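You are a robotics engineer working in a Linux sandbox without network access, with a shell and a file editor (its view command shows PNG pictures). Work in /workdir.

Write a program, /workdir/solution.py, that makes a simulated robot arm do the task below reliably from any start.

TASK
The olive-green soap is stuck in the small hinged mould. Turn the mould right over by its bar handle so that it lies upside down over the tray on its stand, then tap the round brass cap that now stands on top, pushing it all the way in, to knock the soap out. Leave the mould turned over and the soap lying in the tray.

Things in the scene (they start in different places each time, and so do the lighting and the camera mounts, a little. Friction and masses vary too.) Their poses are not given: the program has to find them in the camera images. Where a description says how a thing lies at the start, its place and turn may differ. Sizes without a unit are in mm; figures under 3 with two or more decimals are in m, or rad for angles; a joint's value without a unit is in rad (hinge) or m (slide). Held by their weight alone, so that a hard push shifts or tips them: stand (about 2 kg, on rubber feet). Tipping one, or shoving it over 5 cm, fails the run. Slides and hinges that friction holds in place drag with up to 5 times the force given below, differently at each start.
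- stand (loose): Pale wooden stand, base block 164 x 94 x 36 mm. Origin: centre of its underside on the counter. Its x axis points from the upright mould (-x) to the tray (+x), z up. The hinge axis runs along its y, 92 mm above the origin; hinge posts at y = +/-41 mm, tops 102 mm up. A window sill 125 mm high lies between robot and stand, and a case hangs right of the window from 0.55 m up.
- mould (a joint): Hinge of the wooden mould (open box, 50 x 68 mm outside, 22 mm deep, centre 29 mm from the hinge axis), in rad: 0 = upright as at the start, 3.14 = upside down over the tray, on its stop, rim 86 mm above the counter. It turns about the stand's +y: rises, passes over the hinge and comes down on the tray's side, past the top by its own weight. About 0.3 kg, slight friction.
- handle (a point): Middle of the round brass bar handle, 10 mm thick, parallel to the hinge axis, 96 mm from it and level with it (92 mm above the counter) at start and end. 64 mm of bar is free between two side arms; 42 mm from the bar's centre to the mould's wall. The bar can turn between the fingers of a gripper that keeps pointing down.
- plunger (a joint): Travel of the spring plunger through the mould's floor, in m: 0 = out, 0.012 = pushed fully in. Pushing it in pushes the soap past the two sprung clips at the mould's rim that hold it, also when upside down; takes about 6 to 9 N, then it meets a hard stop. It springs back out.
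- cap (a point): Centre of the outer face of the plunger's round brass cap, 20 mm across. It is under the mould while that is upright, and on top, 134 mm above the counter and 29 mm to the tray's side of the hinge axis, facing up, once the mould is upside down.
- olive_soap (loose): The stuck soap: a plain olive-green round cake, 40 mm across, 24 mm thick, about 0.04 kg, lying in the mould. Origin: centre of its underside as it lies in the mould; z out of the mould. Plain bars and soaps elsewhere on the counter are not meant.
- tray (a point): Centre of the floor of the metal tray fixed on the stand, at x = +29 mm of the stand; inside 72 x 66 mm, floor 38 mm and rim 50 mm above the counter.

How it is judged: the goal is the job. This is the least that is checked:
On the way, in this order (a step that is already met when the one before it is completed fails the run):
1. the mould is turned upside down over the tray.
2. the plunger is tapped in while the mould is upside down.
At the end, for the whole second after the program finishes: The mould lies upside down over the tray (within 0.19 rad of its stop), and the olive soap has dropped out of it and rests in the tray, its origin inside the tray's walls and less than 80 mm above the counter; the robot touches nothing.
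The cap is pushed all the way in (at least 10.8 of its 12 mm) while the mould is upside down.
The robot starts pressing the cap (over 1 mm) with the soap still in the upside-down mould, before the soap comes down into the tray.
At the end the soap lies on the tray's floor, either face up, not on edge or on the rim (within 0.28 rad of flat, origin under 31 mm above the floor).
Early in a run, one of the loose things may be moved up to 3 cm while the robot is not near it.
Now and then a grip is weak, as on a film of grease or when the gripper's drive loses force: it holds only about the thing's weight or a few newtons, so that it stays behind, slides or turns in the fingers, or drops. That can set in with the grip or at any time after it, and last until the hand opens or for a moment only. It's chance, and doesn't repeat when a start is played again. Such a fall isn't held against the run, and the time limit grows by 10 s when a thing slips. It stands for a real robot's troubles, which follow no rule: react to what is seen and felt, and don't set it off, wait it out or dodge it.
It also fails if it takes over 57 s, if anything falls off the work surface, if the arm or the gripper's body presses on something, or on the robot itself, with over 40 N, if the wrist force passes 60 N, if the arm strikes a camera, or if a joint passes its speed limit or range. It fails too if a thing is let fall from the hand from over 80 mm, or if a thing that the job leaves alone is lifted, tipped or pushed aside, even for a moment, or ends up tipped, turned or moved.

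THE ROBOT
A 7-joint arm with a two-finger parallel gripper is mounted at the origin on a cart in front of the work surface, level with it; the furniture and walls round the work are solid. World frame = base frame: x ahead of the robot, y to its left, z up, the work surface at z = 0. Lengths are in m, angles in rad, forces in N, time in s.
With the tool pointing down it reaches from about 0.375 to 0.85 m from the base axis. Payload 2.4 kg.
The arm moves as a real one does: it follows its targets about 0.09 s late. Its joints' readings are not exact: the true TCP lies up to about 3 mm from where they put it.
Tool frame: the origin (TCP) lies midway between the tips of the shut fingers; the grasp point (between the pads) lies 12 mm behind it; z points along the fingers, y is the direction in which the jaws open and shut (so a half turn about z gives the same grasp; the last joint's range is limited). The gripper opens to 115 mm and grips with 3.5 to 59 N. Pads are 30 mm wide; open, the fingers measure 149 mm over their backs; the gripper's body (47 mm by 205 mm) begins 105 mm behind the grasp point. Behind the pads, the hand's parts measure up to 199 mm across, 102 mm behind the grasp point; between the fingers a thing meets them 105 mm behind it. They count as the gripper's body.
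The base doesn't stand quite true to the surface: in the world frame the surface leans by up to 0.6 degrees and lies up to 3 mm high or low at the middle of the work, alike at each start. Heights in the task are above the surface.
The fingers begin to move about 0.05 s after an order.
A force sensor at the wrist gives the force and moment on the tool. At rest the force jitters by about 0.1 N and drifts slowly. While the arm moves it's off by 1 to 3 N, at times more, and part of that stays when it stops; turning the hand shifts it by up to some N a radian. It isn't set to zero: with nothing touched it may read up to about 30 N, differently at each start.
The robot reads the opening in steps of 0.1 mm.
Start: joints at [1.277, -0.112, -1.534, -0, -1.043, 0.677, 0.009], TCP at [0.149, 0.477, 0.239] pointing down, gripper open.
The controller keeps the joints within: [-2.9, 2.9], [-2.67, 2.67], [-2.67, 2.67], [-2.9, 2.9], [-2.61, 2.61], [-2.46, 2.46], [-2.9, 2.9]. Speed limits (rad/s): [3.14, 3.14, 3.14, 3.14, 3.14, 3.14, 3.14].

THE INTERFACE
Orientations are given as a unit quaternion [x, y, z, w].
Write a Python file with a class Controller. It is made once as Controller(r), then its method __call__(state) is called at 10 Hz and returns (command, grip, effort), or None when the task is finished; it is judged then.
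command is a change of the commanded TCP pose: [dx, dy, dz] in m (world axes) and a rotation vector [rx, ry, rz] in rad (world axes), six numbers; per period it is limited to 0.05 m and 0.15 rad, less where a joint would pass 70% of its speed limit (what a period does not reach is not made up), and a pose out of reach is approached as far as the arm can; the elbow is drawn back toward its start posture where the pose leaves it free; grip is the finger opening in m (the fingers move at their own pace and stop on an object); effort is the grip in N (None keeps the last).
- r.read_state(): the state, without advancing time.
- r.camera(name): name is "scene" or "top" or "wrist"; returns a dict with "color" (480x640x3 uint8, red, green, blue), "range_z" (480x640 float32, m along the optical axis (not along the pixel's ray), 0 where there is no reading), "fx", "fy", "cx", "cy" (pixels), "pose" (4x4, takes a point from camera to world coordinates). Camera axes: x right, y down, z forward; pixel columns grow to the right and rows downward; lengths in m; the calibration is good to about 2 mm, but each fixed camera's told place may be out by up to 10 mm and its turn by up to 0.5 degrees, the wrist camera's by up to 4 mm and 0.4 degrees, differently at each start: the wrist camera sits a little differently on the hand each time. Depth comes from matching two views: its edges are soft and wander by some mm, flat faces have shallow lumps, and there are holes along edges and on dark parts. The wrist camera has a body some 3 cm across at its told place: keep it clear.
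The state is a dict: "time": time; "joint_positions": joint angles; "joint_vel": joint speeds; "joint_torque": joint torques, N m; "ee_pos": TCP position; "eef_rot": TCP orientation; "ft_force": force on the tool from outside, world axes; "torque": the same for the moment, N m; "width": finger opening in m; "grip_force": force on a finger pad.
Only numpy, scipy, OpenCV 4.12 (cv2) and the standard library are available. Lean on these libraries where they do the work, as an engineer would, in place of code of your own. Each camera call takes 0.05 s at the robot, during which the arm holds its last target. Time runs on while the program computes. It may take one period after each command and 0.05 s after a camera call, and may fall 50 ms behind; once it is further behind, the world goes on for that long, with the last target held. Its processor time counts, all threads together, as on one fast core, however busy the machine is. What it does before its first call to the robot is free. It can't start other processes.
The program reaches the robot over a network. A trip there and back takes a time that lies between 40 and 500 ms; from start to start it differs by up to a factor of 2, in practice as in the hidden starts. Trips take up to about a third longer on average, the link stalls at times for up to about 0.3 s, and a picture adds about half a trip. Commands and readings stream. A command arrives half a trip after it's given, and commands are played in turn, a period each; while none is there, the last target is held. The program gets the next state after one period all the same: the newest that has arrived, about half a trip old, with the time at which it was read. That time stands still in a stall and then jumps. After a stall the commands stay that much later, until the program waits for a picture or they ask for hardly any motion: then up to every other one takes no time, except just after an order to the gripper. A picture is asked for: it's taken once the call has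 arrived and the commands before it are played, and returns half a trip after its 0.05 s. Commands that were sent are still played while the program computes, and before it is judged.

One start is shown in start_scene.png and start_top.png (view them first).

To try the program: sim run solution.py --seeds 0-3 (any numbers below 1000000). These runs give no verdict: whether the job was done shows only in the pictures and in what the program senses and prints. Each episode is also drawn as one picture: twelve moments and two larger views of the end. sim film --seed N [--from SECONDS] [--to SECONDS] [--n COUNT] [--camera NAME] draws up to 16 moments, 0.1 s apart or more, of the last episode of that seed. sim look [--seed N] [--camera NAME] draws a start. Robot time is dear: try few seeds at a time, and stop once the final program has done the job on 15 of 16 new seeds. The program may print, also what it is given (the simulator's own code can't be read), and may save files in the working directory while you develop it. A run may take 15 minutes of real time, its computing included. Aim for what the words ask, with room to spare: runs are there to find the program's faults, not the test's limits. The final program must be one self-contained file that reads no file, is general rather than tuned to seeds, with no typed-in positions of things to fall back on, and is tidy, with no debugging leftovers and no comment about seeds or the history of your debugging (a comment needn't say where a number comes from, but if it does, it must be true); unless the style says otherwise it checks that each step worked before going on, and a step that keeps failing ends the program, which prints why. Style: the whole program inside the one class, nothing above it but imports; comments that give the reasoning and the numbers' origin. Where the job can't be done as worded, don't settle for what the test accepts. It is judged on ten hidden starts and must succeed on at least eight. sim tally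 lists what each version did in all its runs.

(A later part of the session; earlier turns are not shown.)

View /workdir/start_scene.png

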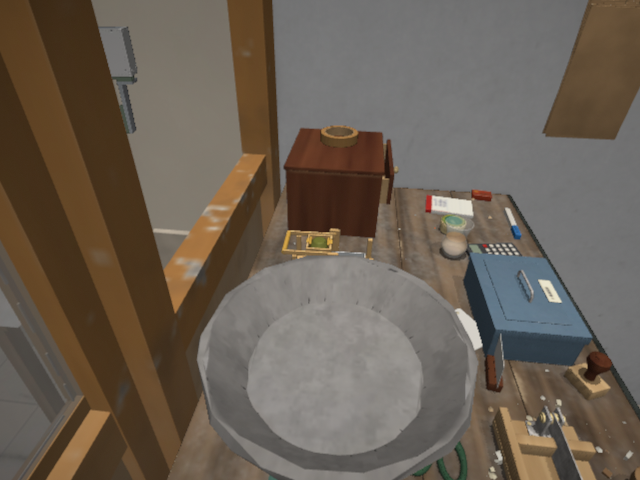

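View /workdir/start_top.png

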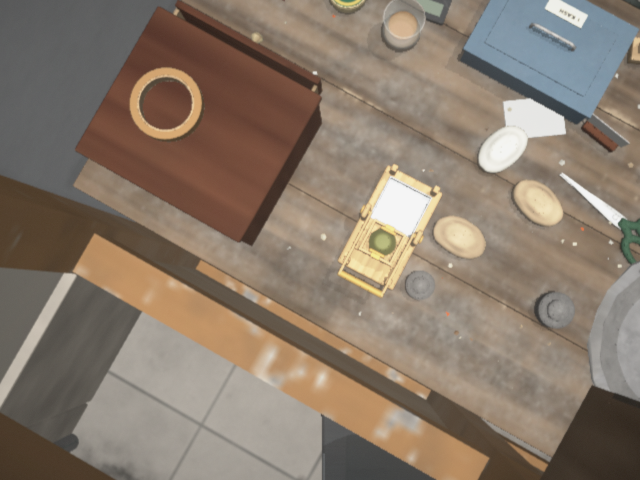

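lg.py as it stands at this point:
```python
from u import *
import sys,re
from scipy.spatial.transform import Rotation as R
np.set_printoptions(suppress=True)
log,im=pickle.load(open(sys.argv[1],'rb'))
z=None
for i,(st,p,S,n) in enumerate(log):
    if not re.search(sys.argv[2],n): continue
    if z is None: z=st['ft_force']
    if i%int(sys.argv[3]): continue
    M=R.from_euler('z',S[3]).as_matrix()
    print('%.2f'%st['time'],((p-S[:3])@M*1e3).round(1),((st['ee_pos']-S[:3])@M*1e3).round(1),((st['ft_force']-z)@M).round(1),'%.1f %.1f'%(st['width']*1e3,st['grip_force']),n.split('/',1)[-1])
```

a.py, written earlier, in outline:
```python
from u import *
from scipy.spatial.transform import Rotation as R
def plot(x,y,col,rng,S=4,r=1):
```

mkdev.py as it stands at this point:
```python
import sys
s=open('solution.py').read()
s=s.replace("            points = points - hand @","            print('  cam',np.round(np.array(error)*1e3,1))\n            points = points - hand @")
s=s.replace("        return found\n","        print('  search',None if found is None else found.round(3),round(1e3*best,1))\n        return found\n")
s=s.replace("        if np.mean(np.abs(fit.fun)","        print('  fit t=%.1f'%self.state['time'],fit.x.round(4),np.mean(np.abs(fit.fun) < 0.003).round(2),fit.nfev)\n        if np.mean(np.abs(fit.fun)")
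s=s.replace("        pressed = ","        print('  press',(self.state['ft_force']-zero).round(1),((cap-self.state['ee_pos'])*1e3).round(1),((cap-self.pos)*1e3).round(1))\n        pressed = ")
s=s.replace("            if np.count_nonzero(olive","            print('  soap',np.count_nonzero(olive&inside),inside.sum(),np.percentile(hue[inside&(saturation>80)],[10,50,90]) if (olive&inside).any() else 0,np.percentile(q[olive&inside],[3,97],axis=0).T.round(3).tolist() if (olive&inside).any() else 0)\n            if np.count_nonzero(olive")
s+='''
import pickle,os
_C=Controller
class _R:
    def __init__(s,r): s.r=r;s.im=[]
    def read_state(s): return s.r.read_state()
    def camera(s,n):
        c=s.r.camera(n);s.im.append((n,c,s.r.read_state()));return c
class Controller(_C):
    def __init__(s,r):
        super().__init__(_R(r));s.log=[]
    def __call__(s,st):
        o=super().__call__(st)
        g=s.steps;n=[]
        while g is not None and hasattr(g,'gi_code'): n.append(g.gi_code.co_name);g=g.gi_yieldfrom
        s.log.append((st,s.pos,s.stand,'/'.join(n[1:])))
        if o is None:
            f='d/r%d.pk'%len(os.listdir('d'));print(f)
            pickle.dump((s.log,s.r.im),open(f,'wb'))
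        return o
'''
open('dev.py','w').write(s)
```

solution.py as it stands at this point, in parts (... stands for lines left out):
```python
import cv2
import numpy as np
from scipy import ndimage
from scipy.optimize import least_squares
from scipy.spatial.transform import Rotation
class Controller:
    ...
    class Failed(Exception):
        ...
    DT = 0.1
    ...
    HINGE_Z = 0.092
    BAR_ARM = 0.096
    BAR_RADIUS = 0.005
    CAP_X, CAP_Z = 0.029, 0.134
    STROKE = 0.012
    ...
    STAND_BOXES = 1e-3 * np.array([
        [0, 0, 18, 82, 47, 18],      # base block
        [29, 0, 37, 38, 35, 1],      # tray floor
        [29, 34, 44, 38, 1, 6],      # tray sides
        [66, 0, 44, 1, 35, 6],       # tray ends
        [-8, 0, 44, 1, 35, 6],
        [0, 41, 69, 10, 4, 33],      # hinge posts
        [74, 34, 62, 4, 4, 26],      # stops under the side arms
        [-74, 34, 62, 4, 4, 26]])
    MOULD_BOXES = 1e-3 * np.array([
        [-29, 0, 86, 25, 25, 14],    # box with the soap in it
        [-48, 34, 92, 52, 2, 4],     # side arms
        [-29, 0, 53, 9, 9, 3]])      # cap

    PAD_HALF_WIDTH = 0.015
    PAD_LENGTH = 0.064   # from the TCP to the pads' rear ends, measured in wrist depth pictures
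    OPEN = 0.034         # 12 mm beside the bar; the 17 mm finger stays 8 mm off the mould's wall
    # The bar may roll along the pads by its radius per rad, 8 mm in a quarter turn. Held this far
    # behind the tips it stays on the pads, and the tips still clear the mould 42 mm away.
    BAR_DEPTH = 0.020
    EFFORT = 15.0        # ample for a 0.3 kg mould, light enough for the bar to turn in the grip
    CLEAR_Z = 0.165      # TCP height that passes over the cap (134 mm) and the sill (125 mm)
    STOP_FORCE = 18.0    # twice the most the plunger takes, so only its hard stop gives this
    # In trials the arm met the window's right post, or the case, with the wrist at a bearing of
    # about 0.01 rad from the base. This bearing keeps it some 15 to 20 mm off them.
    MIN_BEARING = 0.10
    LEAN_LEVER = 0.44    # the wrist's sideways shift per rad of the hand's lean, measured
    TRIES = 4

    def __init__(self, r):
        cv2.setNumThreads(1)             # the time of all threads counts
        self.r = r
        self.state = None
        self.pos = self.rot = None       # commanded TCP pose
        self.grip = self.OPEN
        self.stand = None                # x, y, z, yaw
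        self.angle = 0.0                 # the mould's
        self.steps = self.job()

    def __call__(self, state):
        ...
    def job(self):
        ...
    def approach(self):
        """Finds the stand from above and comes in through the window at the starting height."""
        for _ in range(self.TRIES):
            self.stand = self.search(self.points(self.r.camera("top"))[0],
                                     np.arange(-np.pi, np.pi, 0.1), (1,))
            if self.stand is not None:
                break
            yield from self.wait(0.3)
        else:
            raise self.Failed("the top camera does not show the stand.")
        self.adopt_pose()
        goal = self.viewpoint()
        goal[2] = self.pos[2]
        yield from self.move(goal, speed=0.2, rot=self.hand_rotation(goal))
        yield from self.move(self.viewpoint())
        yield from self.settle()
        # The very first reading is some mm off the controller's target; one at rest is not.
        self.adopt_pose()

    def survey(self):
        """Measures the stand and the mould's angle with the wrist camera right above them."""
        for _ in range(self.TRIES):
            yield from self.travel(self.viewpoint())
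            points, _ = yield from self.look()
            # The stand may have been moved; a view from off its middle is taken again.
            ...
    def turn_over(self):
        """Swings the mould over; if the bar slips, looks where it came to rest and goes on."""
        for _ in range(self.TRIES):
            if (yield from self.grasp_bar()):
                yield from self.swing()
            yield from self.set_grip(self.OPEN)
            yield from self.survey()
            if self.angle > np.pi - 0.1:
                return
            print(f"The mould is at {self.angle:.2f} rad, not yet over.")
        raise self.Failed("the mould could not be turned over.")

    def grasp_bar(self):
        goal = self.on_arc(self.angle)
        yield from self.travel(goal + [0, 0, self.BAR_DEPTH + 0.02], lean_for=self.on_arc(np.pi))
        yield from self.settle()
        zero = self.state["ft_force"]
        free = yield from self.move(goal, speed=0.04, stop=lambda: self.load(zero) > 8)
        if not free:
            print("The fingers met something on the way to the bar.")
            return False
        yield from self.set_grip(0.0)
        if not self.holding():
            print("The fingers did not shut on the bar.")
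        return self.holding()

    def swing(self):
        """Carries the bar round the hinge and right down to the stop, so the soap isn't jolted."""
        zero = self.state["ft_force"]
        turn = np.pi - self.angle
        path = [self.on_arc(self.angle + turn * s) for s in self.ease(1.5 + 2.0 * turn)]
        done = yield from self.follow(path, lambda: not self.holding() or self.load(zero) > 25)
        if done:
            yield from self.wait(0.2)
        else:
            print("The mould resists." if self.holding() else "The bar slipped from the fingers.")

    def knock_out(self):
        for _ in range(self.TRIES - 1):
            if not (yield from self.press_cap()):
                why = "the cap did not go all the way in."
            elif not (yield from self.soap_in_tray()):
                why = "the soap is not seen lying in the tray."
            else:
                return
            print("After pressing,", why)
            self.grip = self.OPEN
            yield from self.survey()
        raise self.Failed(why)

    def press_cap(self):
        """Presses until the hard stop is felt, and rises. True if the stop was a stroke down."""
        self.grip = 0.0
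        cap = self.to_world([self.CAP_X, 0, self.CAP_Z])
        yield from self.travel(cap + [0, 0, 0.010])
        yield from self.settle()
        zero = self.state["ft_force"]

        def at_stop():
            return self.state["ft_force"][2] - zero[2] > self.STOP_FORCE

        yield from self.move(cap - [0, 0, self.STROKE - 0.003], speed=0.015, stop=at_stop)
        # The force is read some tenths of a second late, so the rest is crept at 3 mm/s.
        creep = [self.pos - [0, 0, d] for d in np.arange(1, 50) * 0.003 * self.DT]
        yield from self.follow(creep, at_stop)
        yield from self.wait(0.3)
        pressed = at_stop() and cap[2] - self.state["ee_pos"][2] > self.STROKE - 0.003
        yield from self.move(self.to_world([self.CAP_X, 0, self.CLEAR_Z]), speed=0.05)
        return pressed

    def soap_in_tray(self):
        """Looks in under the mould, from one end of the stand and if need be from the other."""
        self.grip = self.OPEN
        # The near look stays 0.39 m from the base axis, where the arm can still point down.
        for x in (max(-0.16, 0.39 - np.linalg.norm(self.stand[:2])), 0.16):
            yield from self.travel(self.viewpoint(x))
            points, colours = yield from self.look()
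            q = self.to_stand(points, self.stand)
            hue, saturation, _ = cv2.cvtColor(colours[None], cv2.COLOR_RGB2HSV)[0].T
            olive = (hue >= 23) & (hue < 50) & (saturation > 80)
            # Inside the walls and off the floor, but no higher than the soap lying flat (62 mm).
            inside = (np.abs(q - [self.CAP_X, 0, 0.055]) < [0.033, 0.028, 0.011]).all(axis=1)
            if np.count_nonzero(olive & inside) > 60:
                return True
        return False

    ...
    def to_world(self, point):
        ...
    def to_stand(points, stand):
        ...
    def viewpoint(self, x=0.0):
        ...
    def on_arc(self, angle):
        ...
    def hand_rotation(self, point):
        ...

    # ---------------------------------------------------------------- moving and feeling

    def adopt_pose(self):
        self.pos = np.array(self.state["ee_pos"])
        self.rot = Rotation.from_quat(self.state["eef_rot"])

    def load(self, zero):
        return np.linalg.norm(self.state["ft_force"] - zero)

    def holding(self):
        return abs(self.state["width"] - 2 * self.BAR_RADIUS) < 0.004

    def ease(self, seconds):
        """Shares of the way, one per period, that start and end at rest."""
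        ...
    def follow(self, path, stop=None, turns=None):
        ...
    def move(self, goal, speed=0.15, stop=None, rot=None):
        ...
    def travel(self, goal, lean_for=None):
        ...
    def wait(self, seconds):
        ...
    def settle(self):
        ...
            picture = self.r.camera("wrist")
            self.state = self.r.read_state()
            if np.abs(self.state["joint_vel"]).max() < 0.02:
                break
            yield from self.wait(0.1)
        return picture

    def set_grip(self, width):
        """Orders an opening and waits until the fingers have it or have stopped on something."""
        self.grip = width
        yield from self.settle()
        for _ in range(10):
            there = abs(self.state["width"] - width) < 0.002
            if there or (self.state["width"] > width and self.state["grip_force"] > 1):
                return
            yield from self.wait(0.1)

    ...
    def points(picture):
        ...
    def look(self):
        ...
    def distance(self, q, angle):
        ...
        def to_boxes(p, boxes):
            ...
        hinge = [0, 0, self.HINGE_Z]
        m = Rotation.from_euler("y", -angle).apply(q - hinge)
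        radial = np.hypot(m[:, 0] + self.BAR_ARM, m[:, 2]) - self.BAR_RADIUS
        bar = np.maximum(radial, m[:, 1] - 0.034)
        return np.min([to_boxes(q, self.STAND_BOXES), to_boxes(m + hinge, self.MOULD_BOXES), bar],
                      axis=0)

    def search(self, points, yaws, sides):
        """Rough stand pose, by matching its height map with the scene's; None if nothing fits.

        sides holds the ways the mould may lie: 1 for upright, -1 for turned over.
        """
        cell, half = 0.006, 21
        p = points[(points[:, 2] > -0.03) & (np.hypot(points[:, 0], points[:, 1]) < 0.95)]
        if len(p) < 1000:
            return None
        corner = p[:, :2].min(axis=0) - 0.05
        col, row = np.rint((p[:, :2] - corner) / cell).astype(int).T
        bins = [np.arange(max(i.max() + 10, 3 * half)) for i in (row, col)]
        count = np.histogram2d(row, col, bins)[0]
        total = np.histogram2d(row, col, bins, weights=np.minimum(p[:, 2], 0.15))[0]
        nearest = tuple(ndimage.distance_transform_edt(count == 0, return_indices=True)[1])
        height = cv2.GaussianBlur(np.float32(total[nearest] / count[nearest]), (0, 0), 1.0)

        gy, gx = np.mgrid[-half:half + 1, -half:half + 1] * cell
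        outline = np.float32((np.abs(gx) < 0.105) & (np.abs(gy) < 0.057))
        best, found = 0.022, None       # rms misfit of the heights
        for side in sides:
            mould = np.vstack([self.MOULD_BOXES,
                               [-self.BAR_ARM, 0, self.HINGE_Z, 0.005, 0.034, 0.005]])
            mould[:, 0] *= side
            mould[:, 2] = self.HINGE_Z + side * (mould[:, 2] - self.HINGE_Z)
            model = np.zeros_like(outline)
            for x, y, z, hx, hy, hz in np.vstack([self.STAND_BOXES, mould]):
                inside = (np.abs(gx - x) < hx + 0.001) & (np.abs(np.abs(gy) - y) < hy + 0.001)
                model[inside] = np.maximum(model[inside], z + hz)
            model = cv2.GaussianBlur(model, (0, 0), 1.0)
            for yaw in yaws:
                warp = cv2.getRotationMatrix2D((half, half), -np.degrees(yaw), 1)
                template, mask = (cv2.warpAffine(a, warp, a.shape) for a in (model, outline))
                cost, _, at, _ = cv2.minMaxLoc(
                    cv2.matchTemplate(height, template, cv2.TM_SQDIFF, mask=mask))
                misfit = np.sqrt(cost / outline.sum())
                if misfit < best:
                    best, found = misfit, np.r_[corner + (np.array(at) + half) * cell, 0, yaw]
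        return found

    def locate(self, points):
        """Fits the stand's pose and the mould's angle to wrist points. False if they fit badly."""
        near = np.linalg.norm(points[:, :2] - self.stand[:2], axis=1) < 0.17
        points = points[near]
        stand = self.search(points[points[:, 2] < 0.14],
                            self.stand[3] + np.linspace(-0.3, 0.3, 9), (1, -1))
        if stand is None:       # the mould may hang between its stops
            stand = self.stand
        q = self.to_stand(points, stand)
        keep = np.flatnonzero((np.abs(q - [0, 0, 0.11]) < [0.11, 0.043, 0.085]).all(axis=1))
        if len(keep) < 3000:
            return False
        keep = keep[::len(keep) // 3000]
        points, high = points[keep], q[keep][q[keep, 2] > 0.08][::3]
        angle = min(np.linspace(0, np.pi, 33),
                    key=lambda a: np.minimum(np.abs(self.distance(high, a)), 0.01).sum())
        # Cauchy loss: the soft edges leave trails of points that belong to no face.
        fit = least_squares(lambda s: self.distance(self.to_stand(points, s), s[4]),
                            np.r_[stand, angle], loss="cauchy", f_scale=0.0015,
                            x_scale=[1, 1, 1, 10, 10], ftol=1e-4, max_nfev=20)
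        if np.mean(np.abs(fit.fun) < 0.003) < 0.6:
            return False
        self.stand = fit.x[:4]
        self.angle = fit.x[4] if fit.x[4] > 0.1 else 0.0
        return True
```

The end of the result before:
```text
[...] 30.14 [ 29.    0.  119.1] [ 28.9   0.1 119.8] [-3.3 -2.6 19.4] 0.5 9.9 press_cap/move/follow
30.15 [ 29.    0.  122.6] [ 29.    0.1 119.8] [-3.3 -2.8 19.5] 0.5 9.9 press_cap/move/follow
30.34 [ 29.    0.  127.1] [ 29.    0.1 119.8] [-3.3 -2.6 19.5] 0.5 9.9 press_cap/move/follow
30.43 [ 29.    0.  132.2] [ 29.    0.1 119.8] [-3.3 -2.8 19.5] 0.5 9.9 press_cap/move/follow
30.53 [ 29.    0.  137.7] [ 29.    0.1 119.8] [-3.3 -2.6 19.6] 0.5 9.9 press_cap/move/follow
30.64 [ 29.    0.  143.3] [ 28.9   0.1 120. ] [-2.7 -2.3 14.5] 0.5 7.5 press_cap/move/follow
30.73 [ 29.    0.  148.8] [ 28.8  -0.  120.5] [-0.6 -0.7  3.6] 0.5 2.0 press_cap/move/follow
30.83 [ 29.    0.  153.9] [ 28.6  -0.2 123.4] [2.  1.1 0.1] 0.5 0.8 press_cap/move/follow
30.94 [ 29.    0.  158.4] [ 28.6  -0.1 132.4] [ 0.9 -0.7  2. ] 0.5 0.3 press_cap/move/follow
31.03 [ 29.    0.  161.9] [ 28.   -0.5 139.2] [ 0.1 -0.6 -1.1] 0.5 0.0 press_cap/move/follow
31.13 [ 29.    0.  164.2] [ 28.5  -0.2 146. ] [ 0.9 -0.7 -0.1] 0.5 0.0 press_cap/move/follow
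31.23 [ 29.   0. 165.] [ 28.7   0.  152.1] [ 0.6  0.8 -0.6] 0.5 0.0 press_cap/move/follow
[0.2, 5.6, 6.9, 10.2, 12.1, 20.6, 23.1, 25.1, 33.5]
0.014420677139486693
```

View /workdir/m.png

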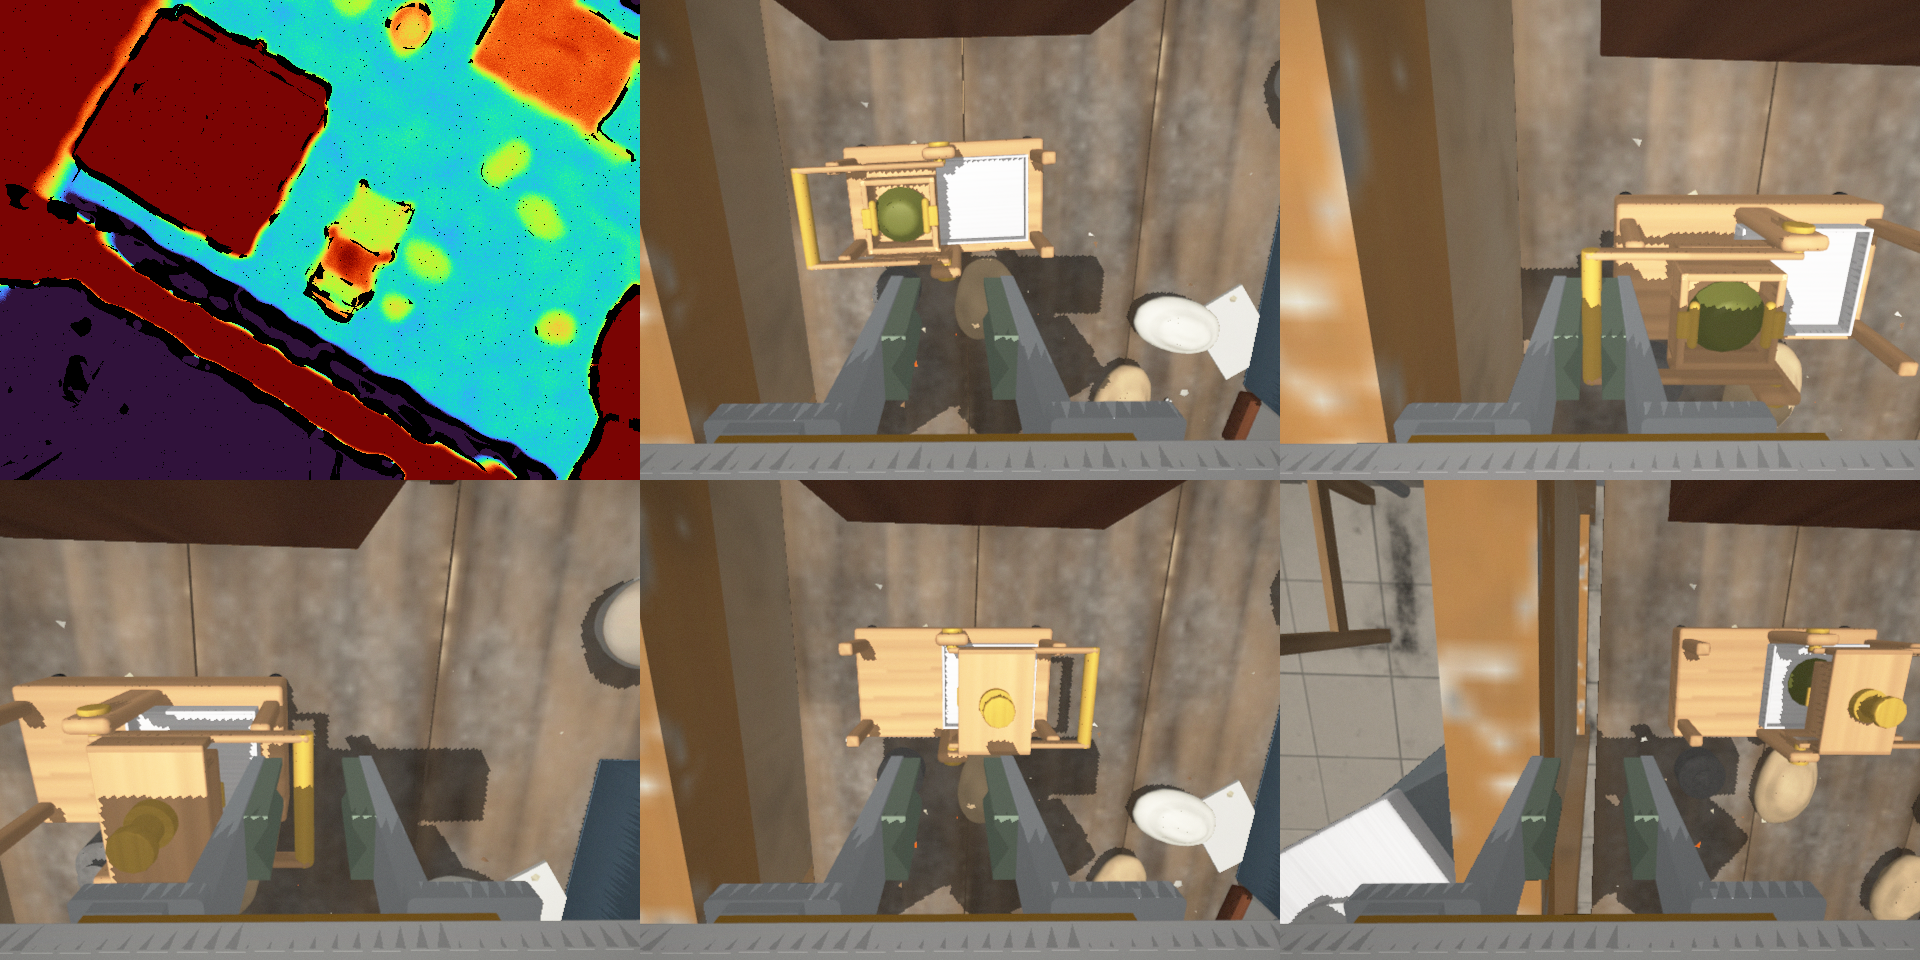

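```bash
cd /workdir; sim film --seed 0 --from 25.5 --to 28.5 --n 8 --camera wrist; python3 - <<'E'
s=open('solution.py').read()
def rep(a,b):
    global s
    assert s.count(a)==1,a
    s=s.replace(a,b)
rep('''            self.stand = self.search(self.points(self.r.camera("top"))[0],
                                     np.arange(-np.pi, np.pi, 0.1), (1,))
''','''            points = self.points(self.r.camera("top"))[0][::3]
            # From so far up the depth can be over 1 cm out, so heights are taken from the counter.
            counts, levels = np.histogram(points[:, 2], np.arange(-0.04, 0.041, 0.004))
            points[:, 2] -= levels[counts.argmax()] + 0.002
            self.stand = self.search(points, np.arange(-np.pi, np.pi, 0.1), (1,))
''')
rep("EFFORT = 15.0 ","EFFORT = 12.0 ")
rep('''        self.angle = 0.0                 # the mould's
''','''        self.angle = 0.0                 # the mould's
        self.zero = None                 # the force reading with nothing touched
''')
rep('''        yield from self.settle()
        zero = self.state["ft_force"]
        free = yield from self.move(goal, speed=0.04, stop=lambda: self.load(zero) > 8)
        if not free:
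''','''        yield from self.tare()
        if not (yield from self.move(goal, speed=0.04, stop=lambda: self.force()[2] > 6)):
''')
a=s.index("    def swing");b=s.index("    def knock_out")
s=s[:a]+'''    def swing(self):
        """Carries the bar round the hinge and right down to the stop, so the soap isn't jolted."""
        turn = np.pi - self.angle
        give, trail = np.zeros(3), [self.pos]
        for angle in self.angle + turn * self.ease(1.5 + 1.8 * turn):
            force = self.force()
            if not self.holding():
                print("The bar slipped from the fingers.")
                return
            if angle > np.pi - 0.1 and force[2] > 6:
                return          # down on the stop
            if np.linalg.norm(force) > 32:
                print("The mould resists.")
                if angle < np.pi - 0.5:     # too high to let go of: lay it back first
                    yield from self.follow(trail[::-1], lambda: not self.holding())
                return
            # Turning takes no force along the radius; any there means the bar has crept on the
            # pads or the arc is off, so give way. The arm takes about 5 N/mm, so 0.3 mm/s per N
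            # settles in 0.7 s, slow enough for the link's delay.
            outward = self.to_world([-np.cos(angle), 0, np.sin(angle)]) - self.stand[:3]
            give = np.clip(give + 3e-4 * self.DT * (force @ outward) * outward, -0.012, 0.012)
            trail.append(self.on_arc(angle) + give)
            yield from self.follow(trail[-1:])
        yield from self.wait(0.2)

'''+s[b:]
rep('''        yield from self.settle()
        zero = self.state["ft_force"]

        def at_stop():
            return self.state["ft_force"][2] - zero[2] > self.STOP_FORCE

        yield from self.move(cap - [0, 0, self.STROKE - 0.003], speed=0.015, stop=at_stop)
        # The force is read some tenths of a second late, so the rest is crept at 3 mm/s.
        creep = [self.pos - [0, 0, d] for d in np.arange(1, 50) * 0.003 * self.DT]
''','''        yield from self.tare()

        def at_stop():
            return self.force()[2] > self.STOP_FORCE

        yield from self.move(cap - [0, 0, self.STROKE], speed=0.025, stop=at_stop)
        # The force is read about 0.4 s late; creeping on at 4 mm/s, that adds only some 8 N.
        creep = [self.pos - [0, 0, d] for d in np.arange(1, 35) * 0.004 * self.DT]
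''')
rep("> self.STROKE - 0.003","> self.STROKE - 0.004")
rep("        pressed = ","        # The cap's height is known to about 4 mm; a stop any higher is not the plunger's.\n        pressed = ")
rep("STOP_FORCE = 18.0    # twice the most the plunger takes, so only its hard stop gives this","STOP_FORCE = 15.0    # the plunger takes up to 9 N, so only its hard stop gives this")
rep('''    def load(self, zero):
        return np.linalg.norm(self.state["ft_force"] - zero)
''','''    def tare(self):
        yield from self.settle()
        self.zero = np.array(self.state["ft_force"])

    def force(self):
        return self.state["ft_force"] - self.zero
''')
rep('''            self.grip = self.OPEN
            yield from self.survey()
''','''            self.grip = self.OPEN
            yield from self.survey()
''')
open('solution.py','w').write(s)
m=open('mkdev.py').read().replace("(self.state['ft_force']-zero)","self.force()").replace("print(f)","print(f,'min j1 %.3f'%min(l[0]['joint_positions'][0] for l in s.log))").replace("import pickle,os","import pickle,os\nnp.set_printoptions(suppress=True)").replace("f='d/r%d.pk'%len(os.listdir('d'))","f='d/r%d.pk'%(abs(s.log[0][0]['ft_force'][0])*1e4)")
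open('mkdev.py','w').write(m)
E
python3 mkdev.py; sim run dev.py --seeds 2-6
```

```text
picture: /workdir/pics/part_0_0.png
seed 2: ran (31.83 s, 1.53 s of it while the program computed)
  peaks (forces smoothed over 0.04 s; joint_speed as a share of its limit): {'wrist_N': 19.45, 'joint_speed': 0.2}
  printed:
      search [ 0.524  0.071  0.    -0.442] 8.6
      cam [ 3.1 -1.2  1.4]
      search [ 0.52   0.069  0.    -0.442] 17.7
      fit t=6.8 [ 0.5191  0.0713  0.0031 -0.4842 -0.0216] 0.8 9
      cam [ 3.  -1.4  1.3]
      search [ 0.515  0.068  0.    -0.484] 20.9
      fit t=22.1 [ 0.5185  0.0706  0.002  -0.4804  3.1021] 0.81 8
      press [-0.8 -1.9 19.5] [-1.5  0.1 13.5] [ 0.  0. 18.]
      cam [ 3.1 -1.1  1.6]
      soap 406 578 [28. 30. 32.] [[0.009, 0.017], [-0.019, 0.009], [0.048, 0.063]]
    Done: the mould is turned over and the soap is seen in the tray.
    d/r3102.pk min j1 0.106
seed 3: ran (31.38 s, 1.52 s of it while the program computed)
  peaks (forces smoothed over 0.04 s; joint_speed as a share of its limit): {'wrist_N': 17.41, 'joint_speed': 0.19}
  printed:
      search [ 0.544  0.066  0.    -0.342] 8.9
      cam [-0.2 -0.6 -0.6]
      search [ 0.54   0.077  0.    -0.342] 17.1
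      fit t=6.8 [ 0.5419  0.0814  0.004  -0.3643 -0.0197] 0.8 10
      cam [-0.5 -1.1 -1.1]
      search [ 0.538  0.081  0.    -0.364] 20.8
      fit t=21.9 [ 0.5409  0.081   0.0028 -0.3618  3.1592] 0.83 8
      press [-4.4 -0.  17.3] [ 0.  -0.2 14.4] [ 0.   0.  17.6]
      cam [-0.1 -0.7 -0.7]
      soap 790 896 [28. 30. 32.] [[0.006, 0.02], [-0.019, 0.014], [0.046, 0.064]]
    Done: the mould is turned over and the soap is seen in the tray.
    d/r37559.pk min j1 0.106
seed 4: ran (31.15 s, 1.4 s of it while the program computed)
  peaks (forces smoothed over 0.04 s; joint_speed as a share of its limit): {'wrist_N': 18.56, 'joint_speed': 0.19}
  printed:
      search [ 0.537  0.131  0.    -0.542] 7.1
      cam [-0.4 -0.9  4.3]
      search [ 0.541  0.128  0.    -0.467] 15.5
      fit t=6.4 [ 0.5418  0.1303  0.0018 -0.4821 -0.0154] 0.81 9
      cam [-0.6 -0.6  4.3]
      search [ 0.538  0.127  0.    -0.482] 19.5
      fit t=21.6 [ 0.5418  0.1298  0.001  -0.4711  3.1481] 0.81 7
      press [-4.1 -0.3 18.3] [-0.3 -0.1 12.9] [ 0.   0.  16.8]
      cam [-0.3 -0.6  4.5]
      soap 504 762 [22. 23. 25.] [[0.01, 0.022], [-0.016, 0.015], [0.047, 0.063]]
    Done: the mould is turned over and the soap is seen in the tray.
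    d/r93686.pk min j1 0.143
seed 5: ran (31.46 s, 1.5 s of it while the program computed)
  peaks (forces smoothed over 0.04 s; joint_speed as a share of its limit): {'wrist_N': 17.8, 'joint_speed': 0.19}
  printed:
      search [ 0.592  0.072  0.    -0.442] 9.2
      cam [-2.4 -1.5  2.7]
      search [ 0.588  0.076  0.    -0.442] 17.3
      fit t=6.9 [ 0.5929  0.0768  0.0032 -0.4424 -0.0191] 0.8 11
      cam [-2.6 -1.8  2.4]
      search [ 0.589  0.075  0.    -0.442] 19.2
      fit t=22.0 [ 0.592   0.0763  0.0019 -0.4448  3.1495] 0.81 7
      press [-3.8 -0.6 18.2] [-0.3  0.1 13.2] [ 0.   0.  17.2]
      cam [-2.3 -1.4  3. ]
      soap 342 503 [27. 29. 31.] [[0.016, 0.022], [-0.018, 0.011], [0.047, 0.064]]
    Done: the mould is turned over and the soap is seen in the tray.
    d/r18087.pk min j1 0.106
seed 6: ran (31.59 s, 1.39 s of it while the program computed)
  peaks (forces smoothed over 0.04 s; joint_speed as a share of its limit): {'wrist_N': 18.19, 'joint_speed': 0.19}
  printed:
      search [ 0.599  0.098  0.    -0.342] 9.0
      cam [ 0.1 -1.4 -1.5]
      search [ 0.589  0.101  0.    -0.417] 17.2
      fit t=6.6 [ 0.5937  0.1023  0.0036 -0.4104 -0.0161] 0.8 12
      cam [ 0.5 -1.4 -1.2]
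      search [ 0.59   0.101  0.    -0.41 ] 19.9
      fit t=21.8 [ 0.5936  0.1026  0.0031 -0.4123  3.1364] 0.82 9
      press [-2.4 -1.3 18. ] [-0.7  0.2 14.6] [ 0.   0.  18.8]
      cam [-0.1 -1.7 -1.8]
      soap 421 550 [29. 31. 32.] [[0.014, 0.02], [-0.019, 0.01], [0.046, 0.063]]
    Done: the mould is turned over and the soap is seen in the tray.
    d/r41385.pk min j1 0.108
seed 2 drawn, picture: /workdir/pics/film_11_2.png
seed 3 drawn, picture: /workdir/pics/film_11_3.png
seed 4 drawn, picture: /workdir/pics/film_11_4.png
seed 5 drawn, picture: /workdir/pics/film_11_5.png
seed 6 drawn, picture: /workdir/pics/film_11_6.png
5 run
```

```bash
cd /workdir; python3 lg.py d/r3102.pk 'turn_over/(gr.*tare|sw|set)' 4;python3 lg.py d/r93686.pk 'press' 1 | tail -n +16|head -32; sim film --seed 4 --from 23.6 --to 25.8 --n 12 --camera scene
```

View /workdir/pics/part_0_0.png

```text
9.32 [-96.  -0. 112.] [-96.4  -0.4 122.2] [0. 0. 0.] 34.0 0.0 grasp_bar/tare/settle/wait
11.56 [-96.1  -0.   72.2] [-95.7   0.3  72.7] [-0.6 -0.7  0.7] 22.6 0.0 swing/follow
12.16 [-96.4  -0.   76.2] [-97.1   0.2  72.6] [-4.2 -0.2  2.8] 9.6 12.0 swing/follow
12.57 [-95.9  -0.   84.9] [-97.    0.2  75.7] [-1.9  1.3 -3.5] 9.6 12.0 swing/follow
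12.97 [-93.4  -0.   97.7] [-95.9   0.3  88.7] [-2.  -0.4 -2.8] 9.6 12.0 swing/follow
13.37 [-87.7  -0.  113.2] [-92.8   0.3 102.7] [-4.7  0.9 -2.4] 9.6 12.0 swing/follow
13.76 [-78.    0.  130.1] [-86.5   0.4 119.2] [-6.1  0.5 -1.4] 9.6 12.0 swing/follow
14.17 [-63.3  -0.  146.2] [-74.9   0.6 137.8] [-6.2  1.6  1.8] 9.6 12.0 swing/follow
14.56 [-43.9  -0.  159.5] [-59.9   0.6 153.4] [-7.8  2.6  2.6] 9.6 12.0 swing/follow
14.95 [-20.9  -0.  168.1] [-40.3   0.8 166.2] [-8.3  1.7  7.9] 9.6 12.0 swing/follow
15.37 [  4.1  -0.  170.5] [-13.5   0.8 173.4] [-5.5  2.8  5.1] 9.6 12.0 swing/follow
15.77 [ 28.6  -0.  166.2] [ 12.8   0.9 172. ] [-3.2  3.6  6.3] 9.6 12.0 swing/follow
16.17 [ 50.5  -0.  156.1] [ 36.2   0.9 164.3] [-2.1  3.6  3.8] 9.6 12.0 swing/follow
16.57 [ 68.    0.  141.7] [ 56.    0.9 152. ] [-1.3  4.2  2.7] 9.6 12.0 swing/follow
16.96 [ 80.6  -0.  125.3] [ 70.9   0.6 137.5] [0.5 6.6 2.6] 9.6 12.0 swing/follow
17.36 [ 88.5   0.  109. ] [ 79.5   0.1 125.8] [-1.3  6.2  2.7] 9.6 12.0 swing/follow
17.77 [92.6  0.  94.7] [ 87.8   0.1 109.3] [-1.   4.4  1.4] 9.6 12.0 swing/follow
18.17 [94.   0.  83.9] [92.3  0.1 96.5] [-2.4  3.3  1.8] 9.6 12.0 swing/follow
18.57 [94.1  0.  77.4] [94.7  0.1 84.9] [-2.1  3.4  1.5] 9.6 12.0 swing/follow
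18.95 [94.2 -0.  75.9] [95.3  0.1 78.5] [-0.4  2.8  1.8] 9.6 12.0 swing/wait
19.37 [94.2 -0.  75.9] [95.1 -0.3 76.7] [0.3 1.5 0.7] 10.5 0.0 set_grip/settle/wait
23.66 [ 29.    0.  142.4] [ 29.1   0.2 144.3] [-0.2 -0.1  0.2] 0.5 0.0 press_cap/move/follow
23.76 [ 29.    0.  140.6] [ 29.1   0.2 144.2] [-0.1 -0.1  0.4] 0.5 0.0 press_cap/move/follow
23.87 [ 29.    0.  138.3] [ 28.9   0.1 143.6] [-0.1 -0.1  0.3] 0.5 0.0 press_cap/move/follow
23.97 [ 29.    0.  135.7] [ 29.1   0.3 142.7] [-0.1 -0.1  0.1] 0.5 0.0 press_cap/move/follow
24.07 [ 29.   0. 133.] [ 29.2   0.3 140.9] [0.5 0.5 0.8] 0.5 0.0 press_cap/move/follow
24.16 [ 29.    0.  130.3] [ 29.    0.1 138.4] [0.4 0.5 0.2] 0.5 0.0 press_cap/move/follow
24.27 [ 29.    0.  127.7] [ 29.    0.1 135.4] [-0.3 -0.1 -0.2] 0.5 0.0 press_cap/move/follow
24.37 [ 29.    0.  125.4] [ 29.    0.1 132.8] [-0.3  0.2  0.9] 0.5 0.4 press_cap/move/follow
24.45 [ 29.    0.  123.6] [ 29.    0.1 130.8] [-0.3  0.   2. ] 0.5 1.1 press_cap/move/follow
24.56 [ 29.    0.  122.4] [ 29.    0.1 128.1] [-1.   0.3  2.6] 0.5 1.3 press_cap/move/follow
24.67 [ 29.   0. 122.] [ 29.    0.1 125.3] [-0.5  0.5  1.2] 0.5 0.8 press_cap/move/follow
24.77 [ 29.    0.  121.6] [ 29.    0.1 123.6] [0.4 0.2 2.2] 0.5 0.9 press_cap/follow
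24.86 [ 29.    0.  121.2] [ 29.    0.1 122.6] [-0.2 -0.2  2.2] 0.5 0.9 press_cap/follow
24.95 [ 29.    0.  120.8] [ 29.    0.1 122.3] [-0.3 -0.2  2. ] 0.5 0.9 press_cap/follow
25.07 [ 29.    0.  120.4] [ 29.1   0.1 121.9] [-0.2 -0.2  1.8] 0.5 0.9 press_cap/follow
25.16 [ 29.   0. 120.] [ 29.1   0.1 121.8] [-0.5 -0.3  3.6] 0.5 1.7 press_cap/follow
25.26 [ 29.    0.  119.6] [ 29.1   0.1 121.7] [-1.1 -0.6  5.6] 0.5 2.7 press_cap/follow
25.36 [ 29.    0.  119.2] [ 29.1   0.1 121.6] [-1.4 -0.8  7.7] 0.5 3.7 press_cap/follow
25.46 [ 29.    0.  118.8] [ 29.1   0.1 121.5] [-1.6 -1.   9. ] 0.5 4.4 press_cap/follow
25.56 [ 29.    0.  118.4] [ 29.1   0.2 121.5] [-1.8 -1.3 10.4] 0.5 5.1 press_cap/follow
25.66 [ 29.   0. 118.] [ 29.2   0.2 121.4] [-2.3 -1.5 11.9] 0.5 5.8 press_cap/follow
25.77 [ 29.    0.  117.6] [ 29.2   0.2 121.4] [-2.5 -1.6 13.4] 0.5 6.6 press_cap/follow
25.86 [ 29.    0.  117.2] [ 29.2   0.2 121.3] [-2.7 -1.8 14.7] 0.5 7.2 press_cap/follow
25.97 [ 29.    0.  117.2] [ 29.2   0.2 121.2] [-2.9 -1.8 16.2] 0.5 7.9 press_cap/wait
25.98 [ 29.    0.  117.2] [ 29.2   0.2 121.2] [-3.1 -1.9 16.6] 0.5 8.0 press_cap/wait
26.17 [ 29.    0.  117.2] [ 29.2   0.2 121.1] [-3.4 -2.1 18.7] 0.5 9.1 press_cap/wait
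26.25 [ 29.   0. 118.] [ 29.2   0.2 121.1] [-3.5 -2.  18.6] 0.5 9.1 press_cap/move/follow
26.36 [ 29.    0.  120.2] [ 29.2   0.2 121.1] [-3.5 -2.2 18.7] 0.5 9.1 press_cap/move/follow
26.46 [ 29.    0.  123.7] [ 29.2   0.2 121.1] [-3.5 -2.2 18.5] 0.5 9.1 press_cap/move/follow
26.57 [ 29.   0. 128.] [ 29.2   0.2 121.2] [-3.5 -2.1 18.7] 0.5 9.1 press_cap/move/follow
26.65 [ 29.   0. 133.] [ 29.2   0.2 121.2] [-3.4 -2.1 18.7] 0.5 9.1 press_cap/move/follow
26.76 [ 29.    0.  138.3] [ 29.2   0.2 121.2] [-3.1 -2.  17.2] 0.5 8.6 press_cap/move/follow
picture: /workdir/pics/part_1_4.png
```

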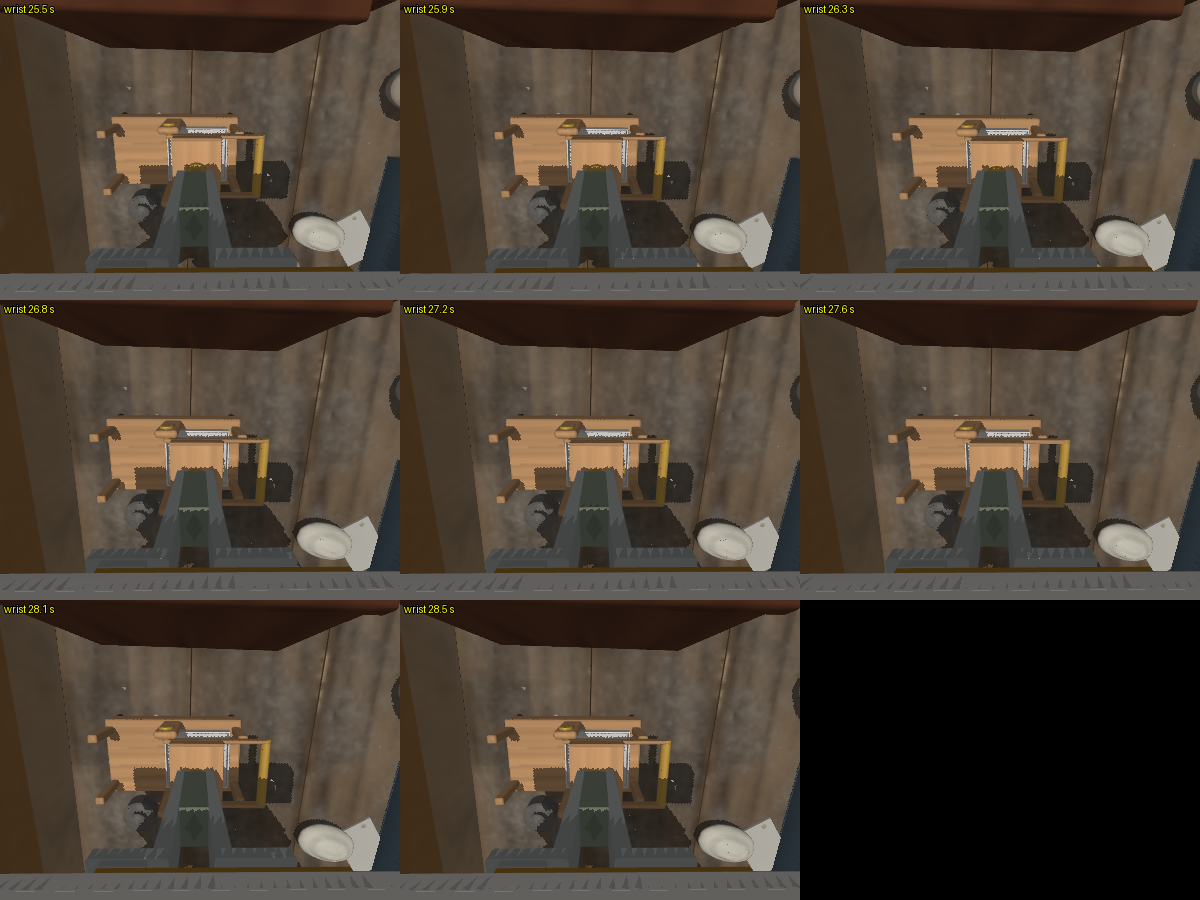

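```bash
cd /workdir; python3 -c "
import cv2,numpy as np
I=cv2.imread('pics/part_1_4.png');print(I.shape)
nc=4 if I.shape[0]<800 else 3
w=I.shape[1]//nc;h=w*3//4
T=[cv2.resize(I[r*h:(r+1)*h,c*w:(c+1)*w][int(h*.4):int(h*.62),int(w*.4):int(w*.62)],(440,330),interpolation=cv2.INTER_CUBIC) for r in range(12//nc) for c in range(nc)]
cv2.imwrite('m.png',np.vstack([np.hstack(T[i:i+4]) for i in(0,4,8)]))"
```

View /workdir/m.png

```text
(675, 1200, 3)
```

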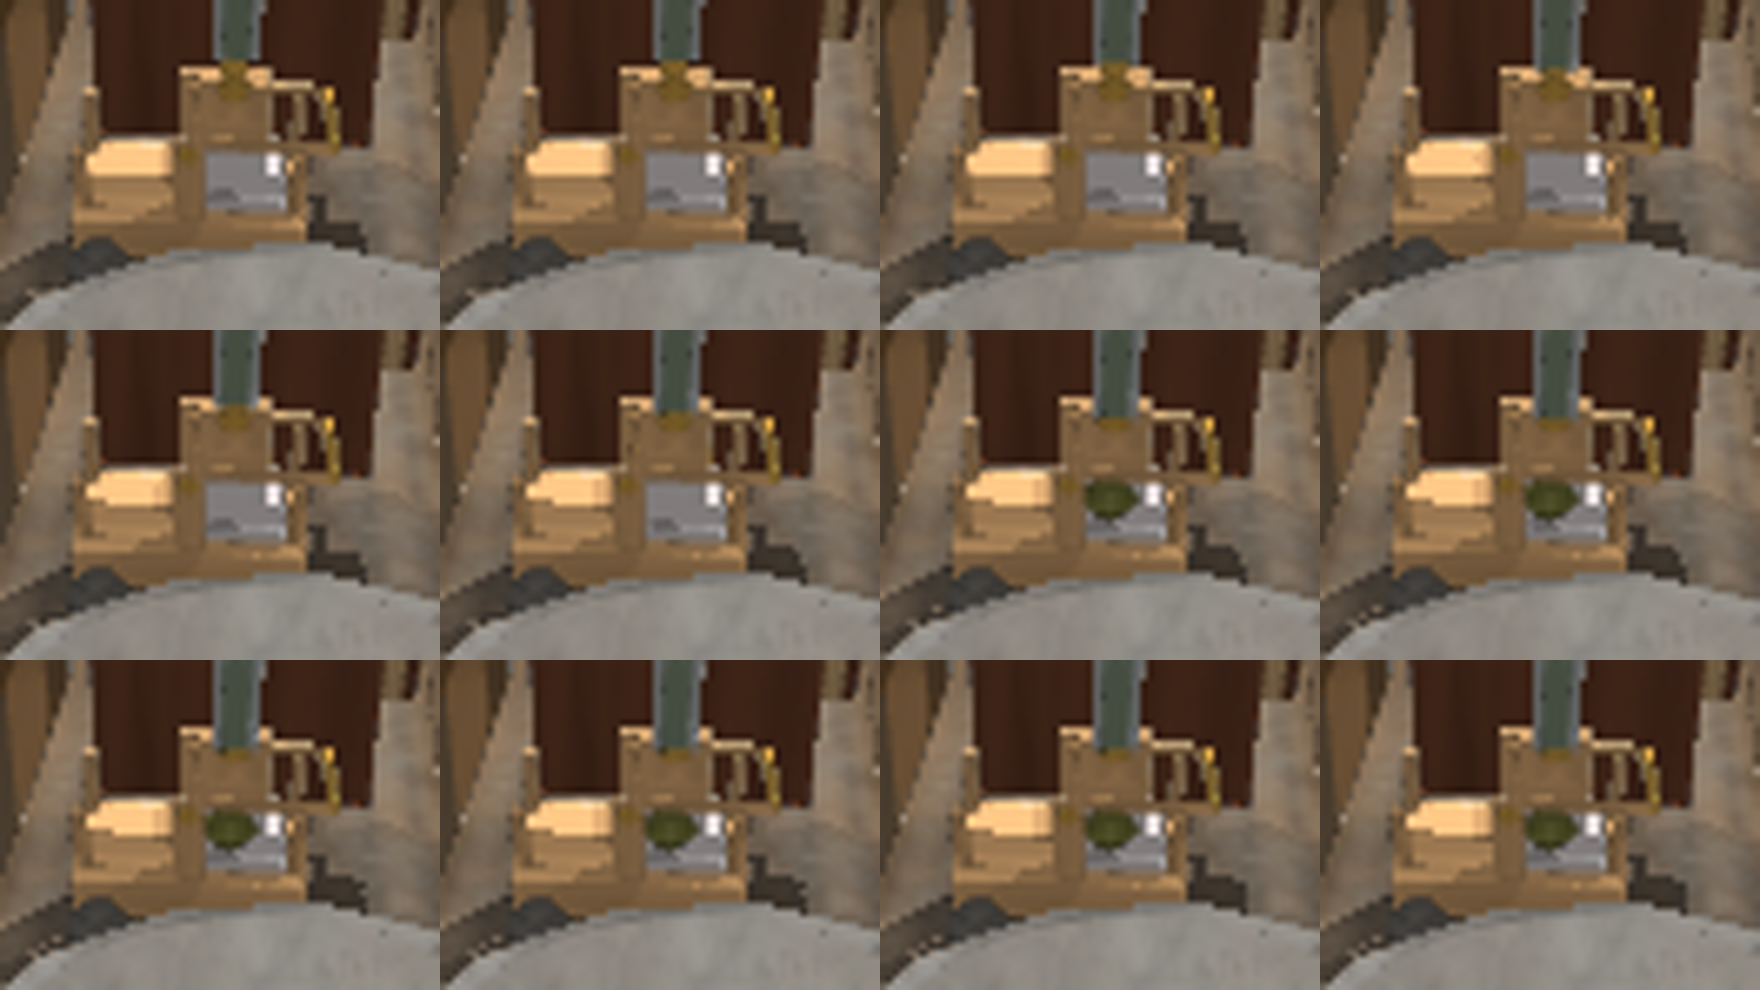

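```bash
cd /workdir; python3 - <<'E'
s=open('solution.py').read()
def rep(a,b):
    global s
    assert s.count(a)==1,a
    s=s.replace(a,b)
rep("            olive = (hue >= 23) & (hue < 50) & (saturation > 80)\n","            olive = (hue >= 19) & (hue < 50) & (saturation > 80)    # seen: 22 to 33, by the light\n")
rep("olive & inside) > 60","olive & inside) > 100")
rep('''        return abs(self.state["width"] - 2 * self.BAR_RADIUS) < 0.004''','''        """The 10 mm bar keeps the fingers apart; without it they shut."""
        return self.state["width"] > 0.006''')
rep('''        if not self.holding():
            print("The fingers did not shut on the bar.")
        return self.holding()
''','''        if abs(self.state["width"] - 2 * self.BAR_RADIUS) > 0.004:
            print("The fingers did not shut on the bar.")
            return False
        return True
''')
rep('''            there = abs(self.state["width"] - width) < 0.002
            if there or (self.state["width"] > width and self.state["grip_force"] > 1):
''','''            if abs(self.state["width"] - expected) < 0.002:
''')
rep('''    def set_grip(self, width):
        """Orders an opening and waits until the fingers have it or have stopped on something."""''','''    def set_grip(self, width, expected):
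        """Orders an opening and gives the fingers up to 1 s more to reach the expected one."""''')
rep("self.set_grip(self.OPEN)","self.set_grip(self.OPEN, expected=self.OPEN)")
rep("self.set_grip(0.0)","self.set_grip(0.0, expected=2 * self.BAR_RADIUS)")
rep("best, found = 0.022, None       # rms misfit of the heights","best, found = limit, None")
rep("def search(self, points, yaws, sides):","def search(self, points, yaws, sides, limit):")
rep("-1 for turned over.\n","-1 for turned over.\n        limit is the largest rms misfit of the heights that counts as the stand.\n")
rep("0.1), (1,))","0.1), (1,), limit=0.015)")
a=s.index("        near = np.linalg.norm(points[:, :2]");b=s.index("        q = self.to_stand(points, stand)\n        keep")
s=s[:a]+'''        points = points[np.linalg.norm(points[:, :2] - self.stand[:2], axis=1) < 0.17]
        # The fingers are cut off by height. From so close more is hidden, hence the wider limit.
        found = self.search(points[points[:, 2] < 0.145],
                            self.stand[3] + np.linspace(-0.3, 0.3, 9), (1, -1), limit=0.025)
        # The search knows no mould that hangs between its stops; the last pose serves then.
        return any(self.refine(points, guess) for guess in (found, self.stand) if guess is not None)

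    def refine(self, points, stand):
        """Least-squares fit from a rough pose; kept only if most points lie on the model."""
'''+s[b:]
rep("< 0.003) < 0.6:","< 0.003) < 0.68:     # a good fit has about 0.8")
open('solution.py','w').write(s)
E
python3 mkdev.py; cp dev.py fault.py; cat >> fault.py <<'E'
    n=0
    def approach(s):
        yield from super().approach()
        s.stand=s.stand+[.025,.03,0,.15]
    def swing(s):
        s.n+=1
        g=super().swing()
        for i,c in enumerate(g):
            k={1:14,2:42}.get(s.n,999)
            if i==k: s.grip=.034
            if i==k+4:
                if s.n==2: yield from s.move(s.pos+[0,0,.03]);return
                s.grip=0
            yield c
    def knock_out(s):
        print('before',(yield from s.soap_in_tray()))
        yield from super().knock_out()
E
sim run fault.py --seeds 2
```

```text
seed 2: ran (57.22 s, 3.51 s of it while the program computed)
  peaks (forces smoothed over 0.04 s; joint_speed as a share of its limit): {'wrist_N': 18.69, 'joint_speed': 0.2}
  printed:
      search [ 0.524  0.071  0.    -0.442] 8.6
      cam [ 3.1 -1.4  1.4]
      search [ 0.521  0.068  0.    -0.442] 21.1
      fit t=6.9 [ 0.5189  0.0714  0.003  -0.4802 -0.0234] 0.78 9
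      cam [ 2.8 -1.2  1.4]
      search [ 0.515  0.068  0.    -0.48 ] 16.7
      fit t=9.0 [ 0.5188  0.0711  0.0032 -0.4819 -0.0231] 0.8 12
    The bar slipped from the fingers.
      cam [ 2.9 -0.9  1.5]
      search [ 0.516  0.068  0.    -0.482] 21.9
      fit t=18.4 [ 0.5193  0.071   0.0034 -0.4806  0.2626] 0.8 10
    The mould is at 0.26 rad, not yet over.
      cam [ 3.  -1.2  1.3]
      search None 25.0
      fit t=30.3 [ 0.5192  0.0705  0.002  -0.478   2.2964] 0.81 7
    The mould is at 2.30 rad, not yet over.
      cam [ 3.2 -1.5  1.4]
      search [ 0.515  0.067  0.    -0.478] 19.5
      fit t=41.0 [ 0.5187  0.0711  0.002  -0.4771  3.1153] 0.81 8
      cam [ 3.1 -1.   1.5]
      soap 8 173 [16. 18. 19.] [[0.014, 0.019], [-0.014, -0.005], [0.054, 0.064]]
      cam [ 3.1 -1.2  1.3]
      soap 0 260 0 0
    before False
      press [-3.5 -0.7 18.7] [ 2.3 -2.  13.6] [ 0.  0. 22.]
      cam [ 3.2 -1.2  1.5]
      soap 240 363 [21. 29. 32.] [[0.014, 0.02], [-0.018, 0.008], [0.045, 0.063]]
    Done: the mould is turned over and the soap is seen in the tray.
    d/r3102.pk min j1 0.106
seed 2 drawn, picture: /workdir/pics/film_12_2.png
1 run
```

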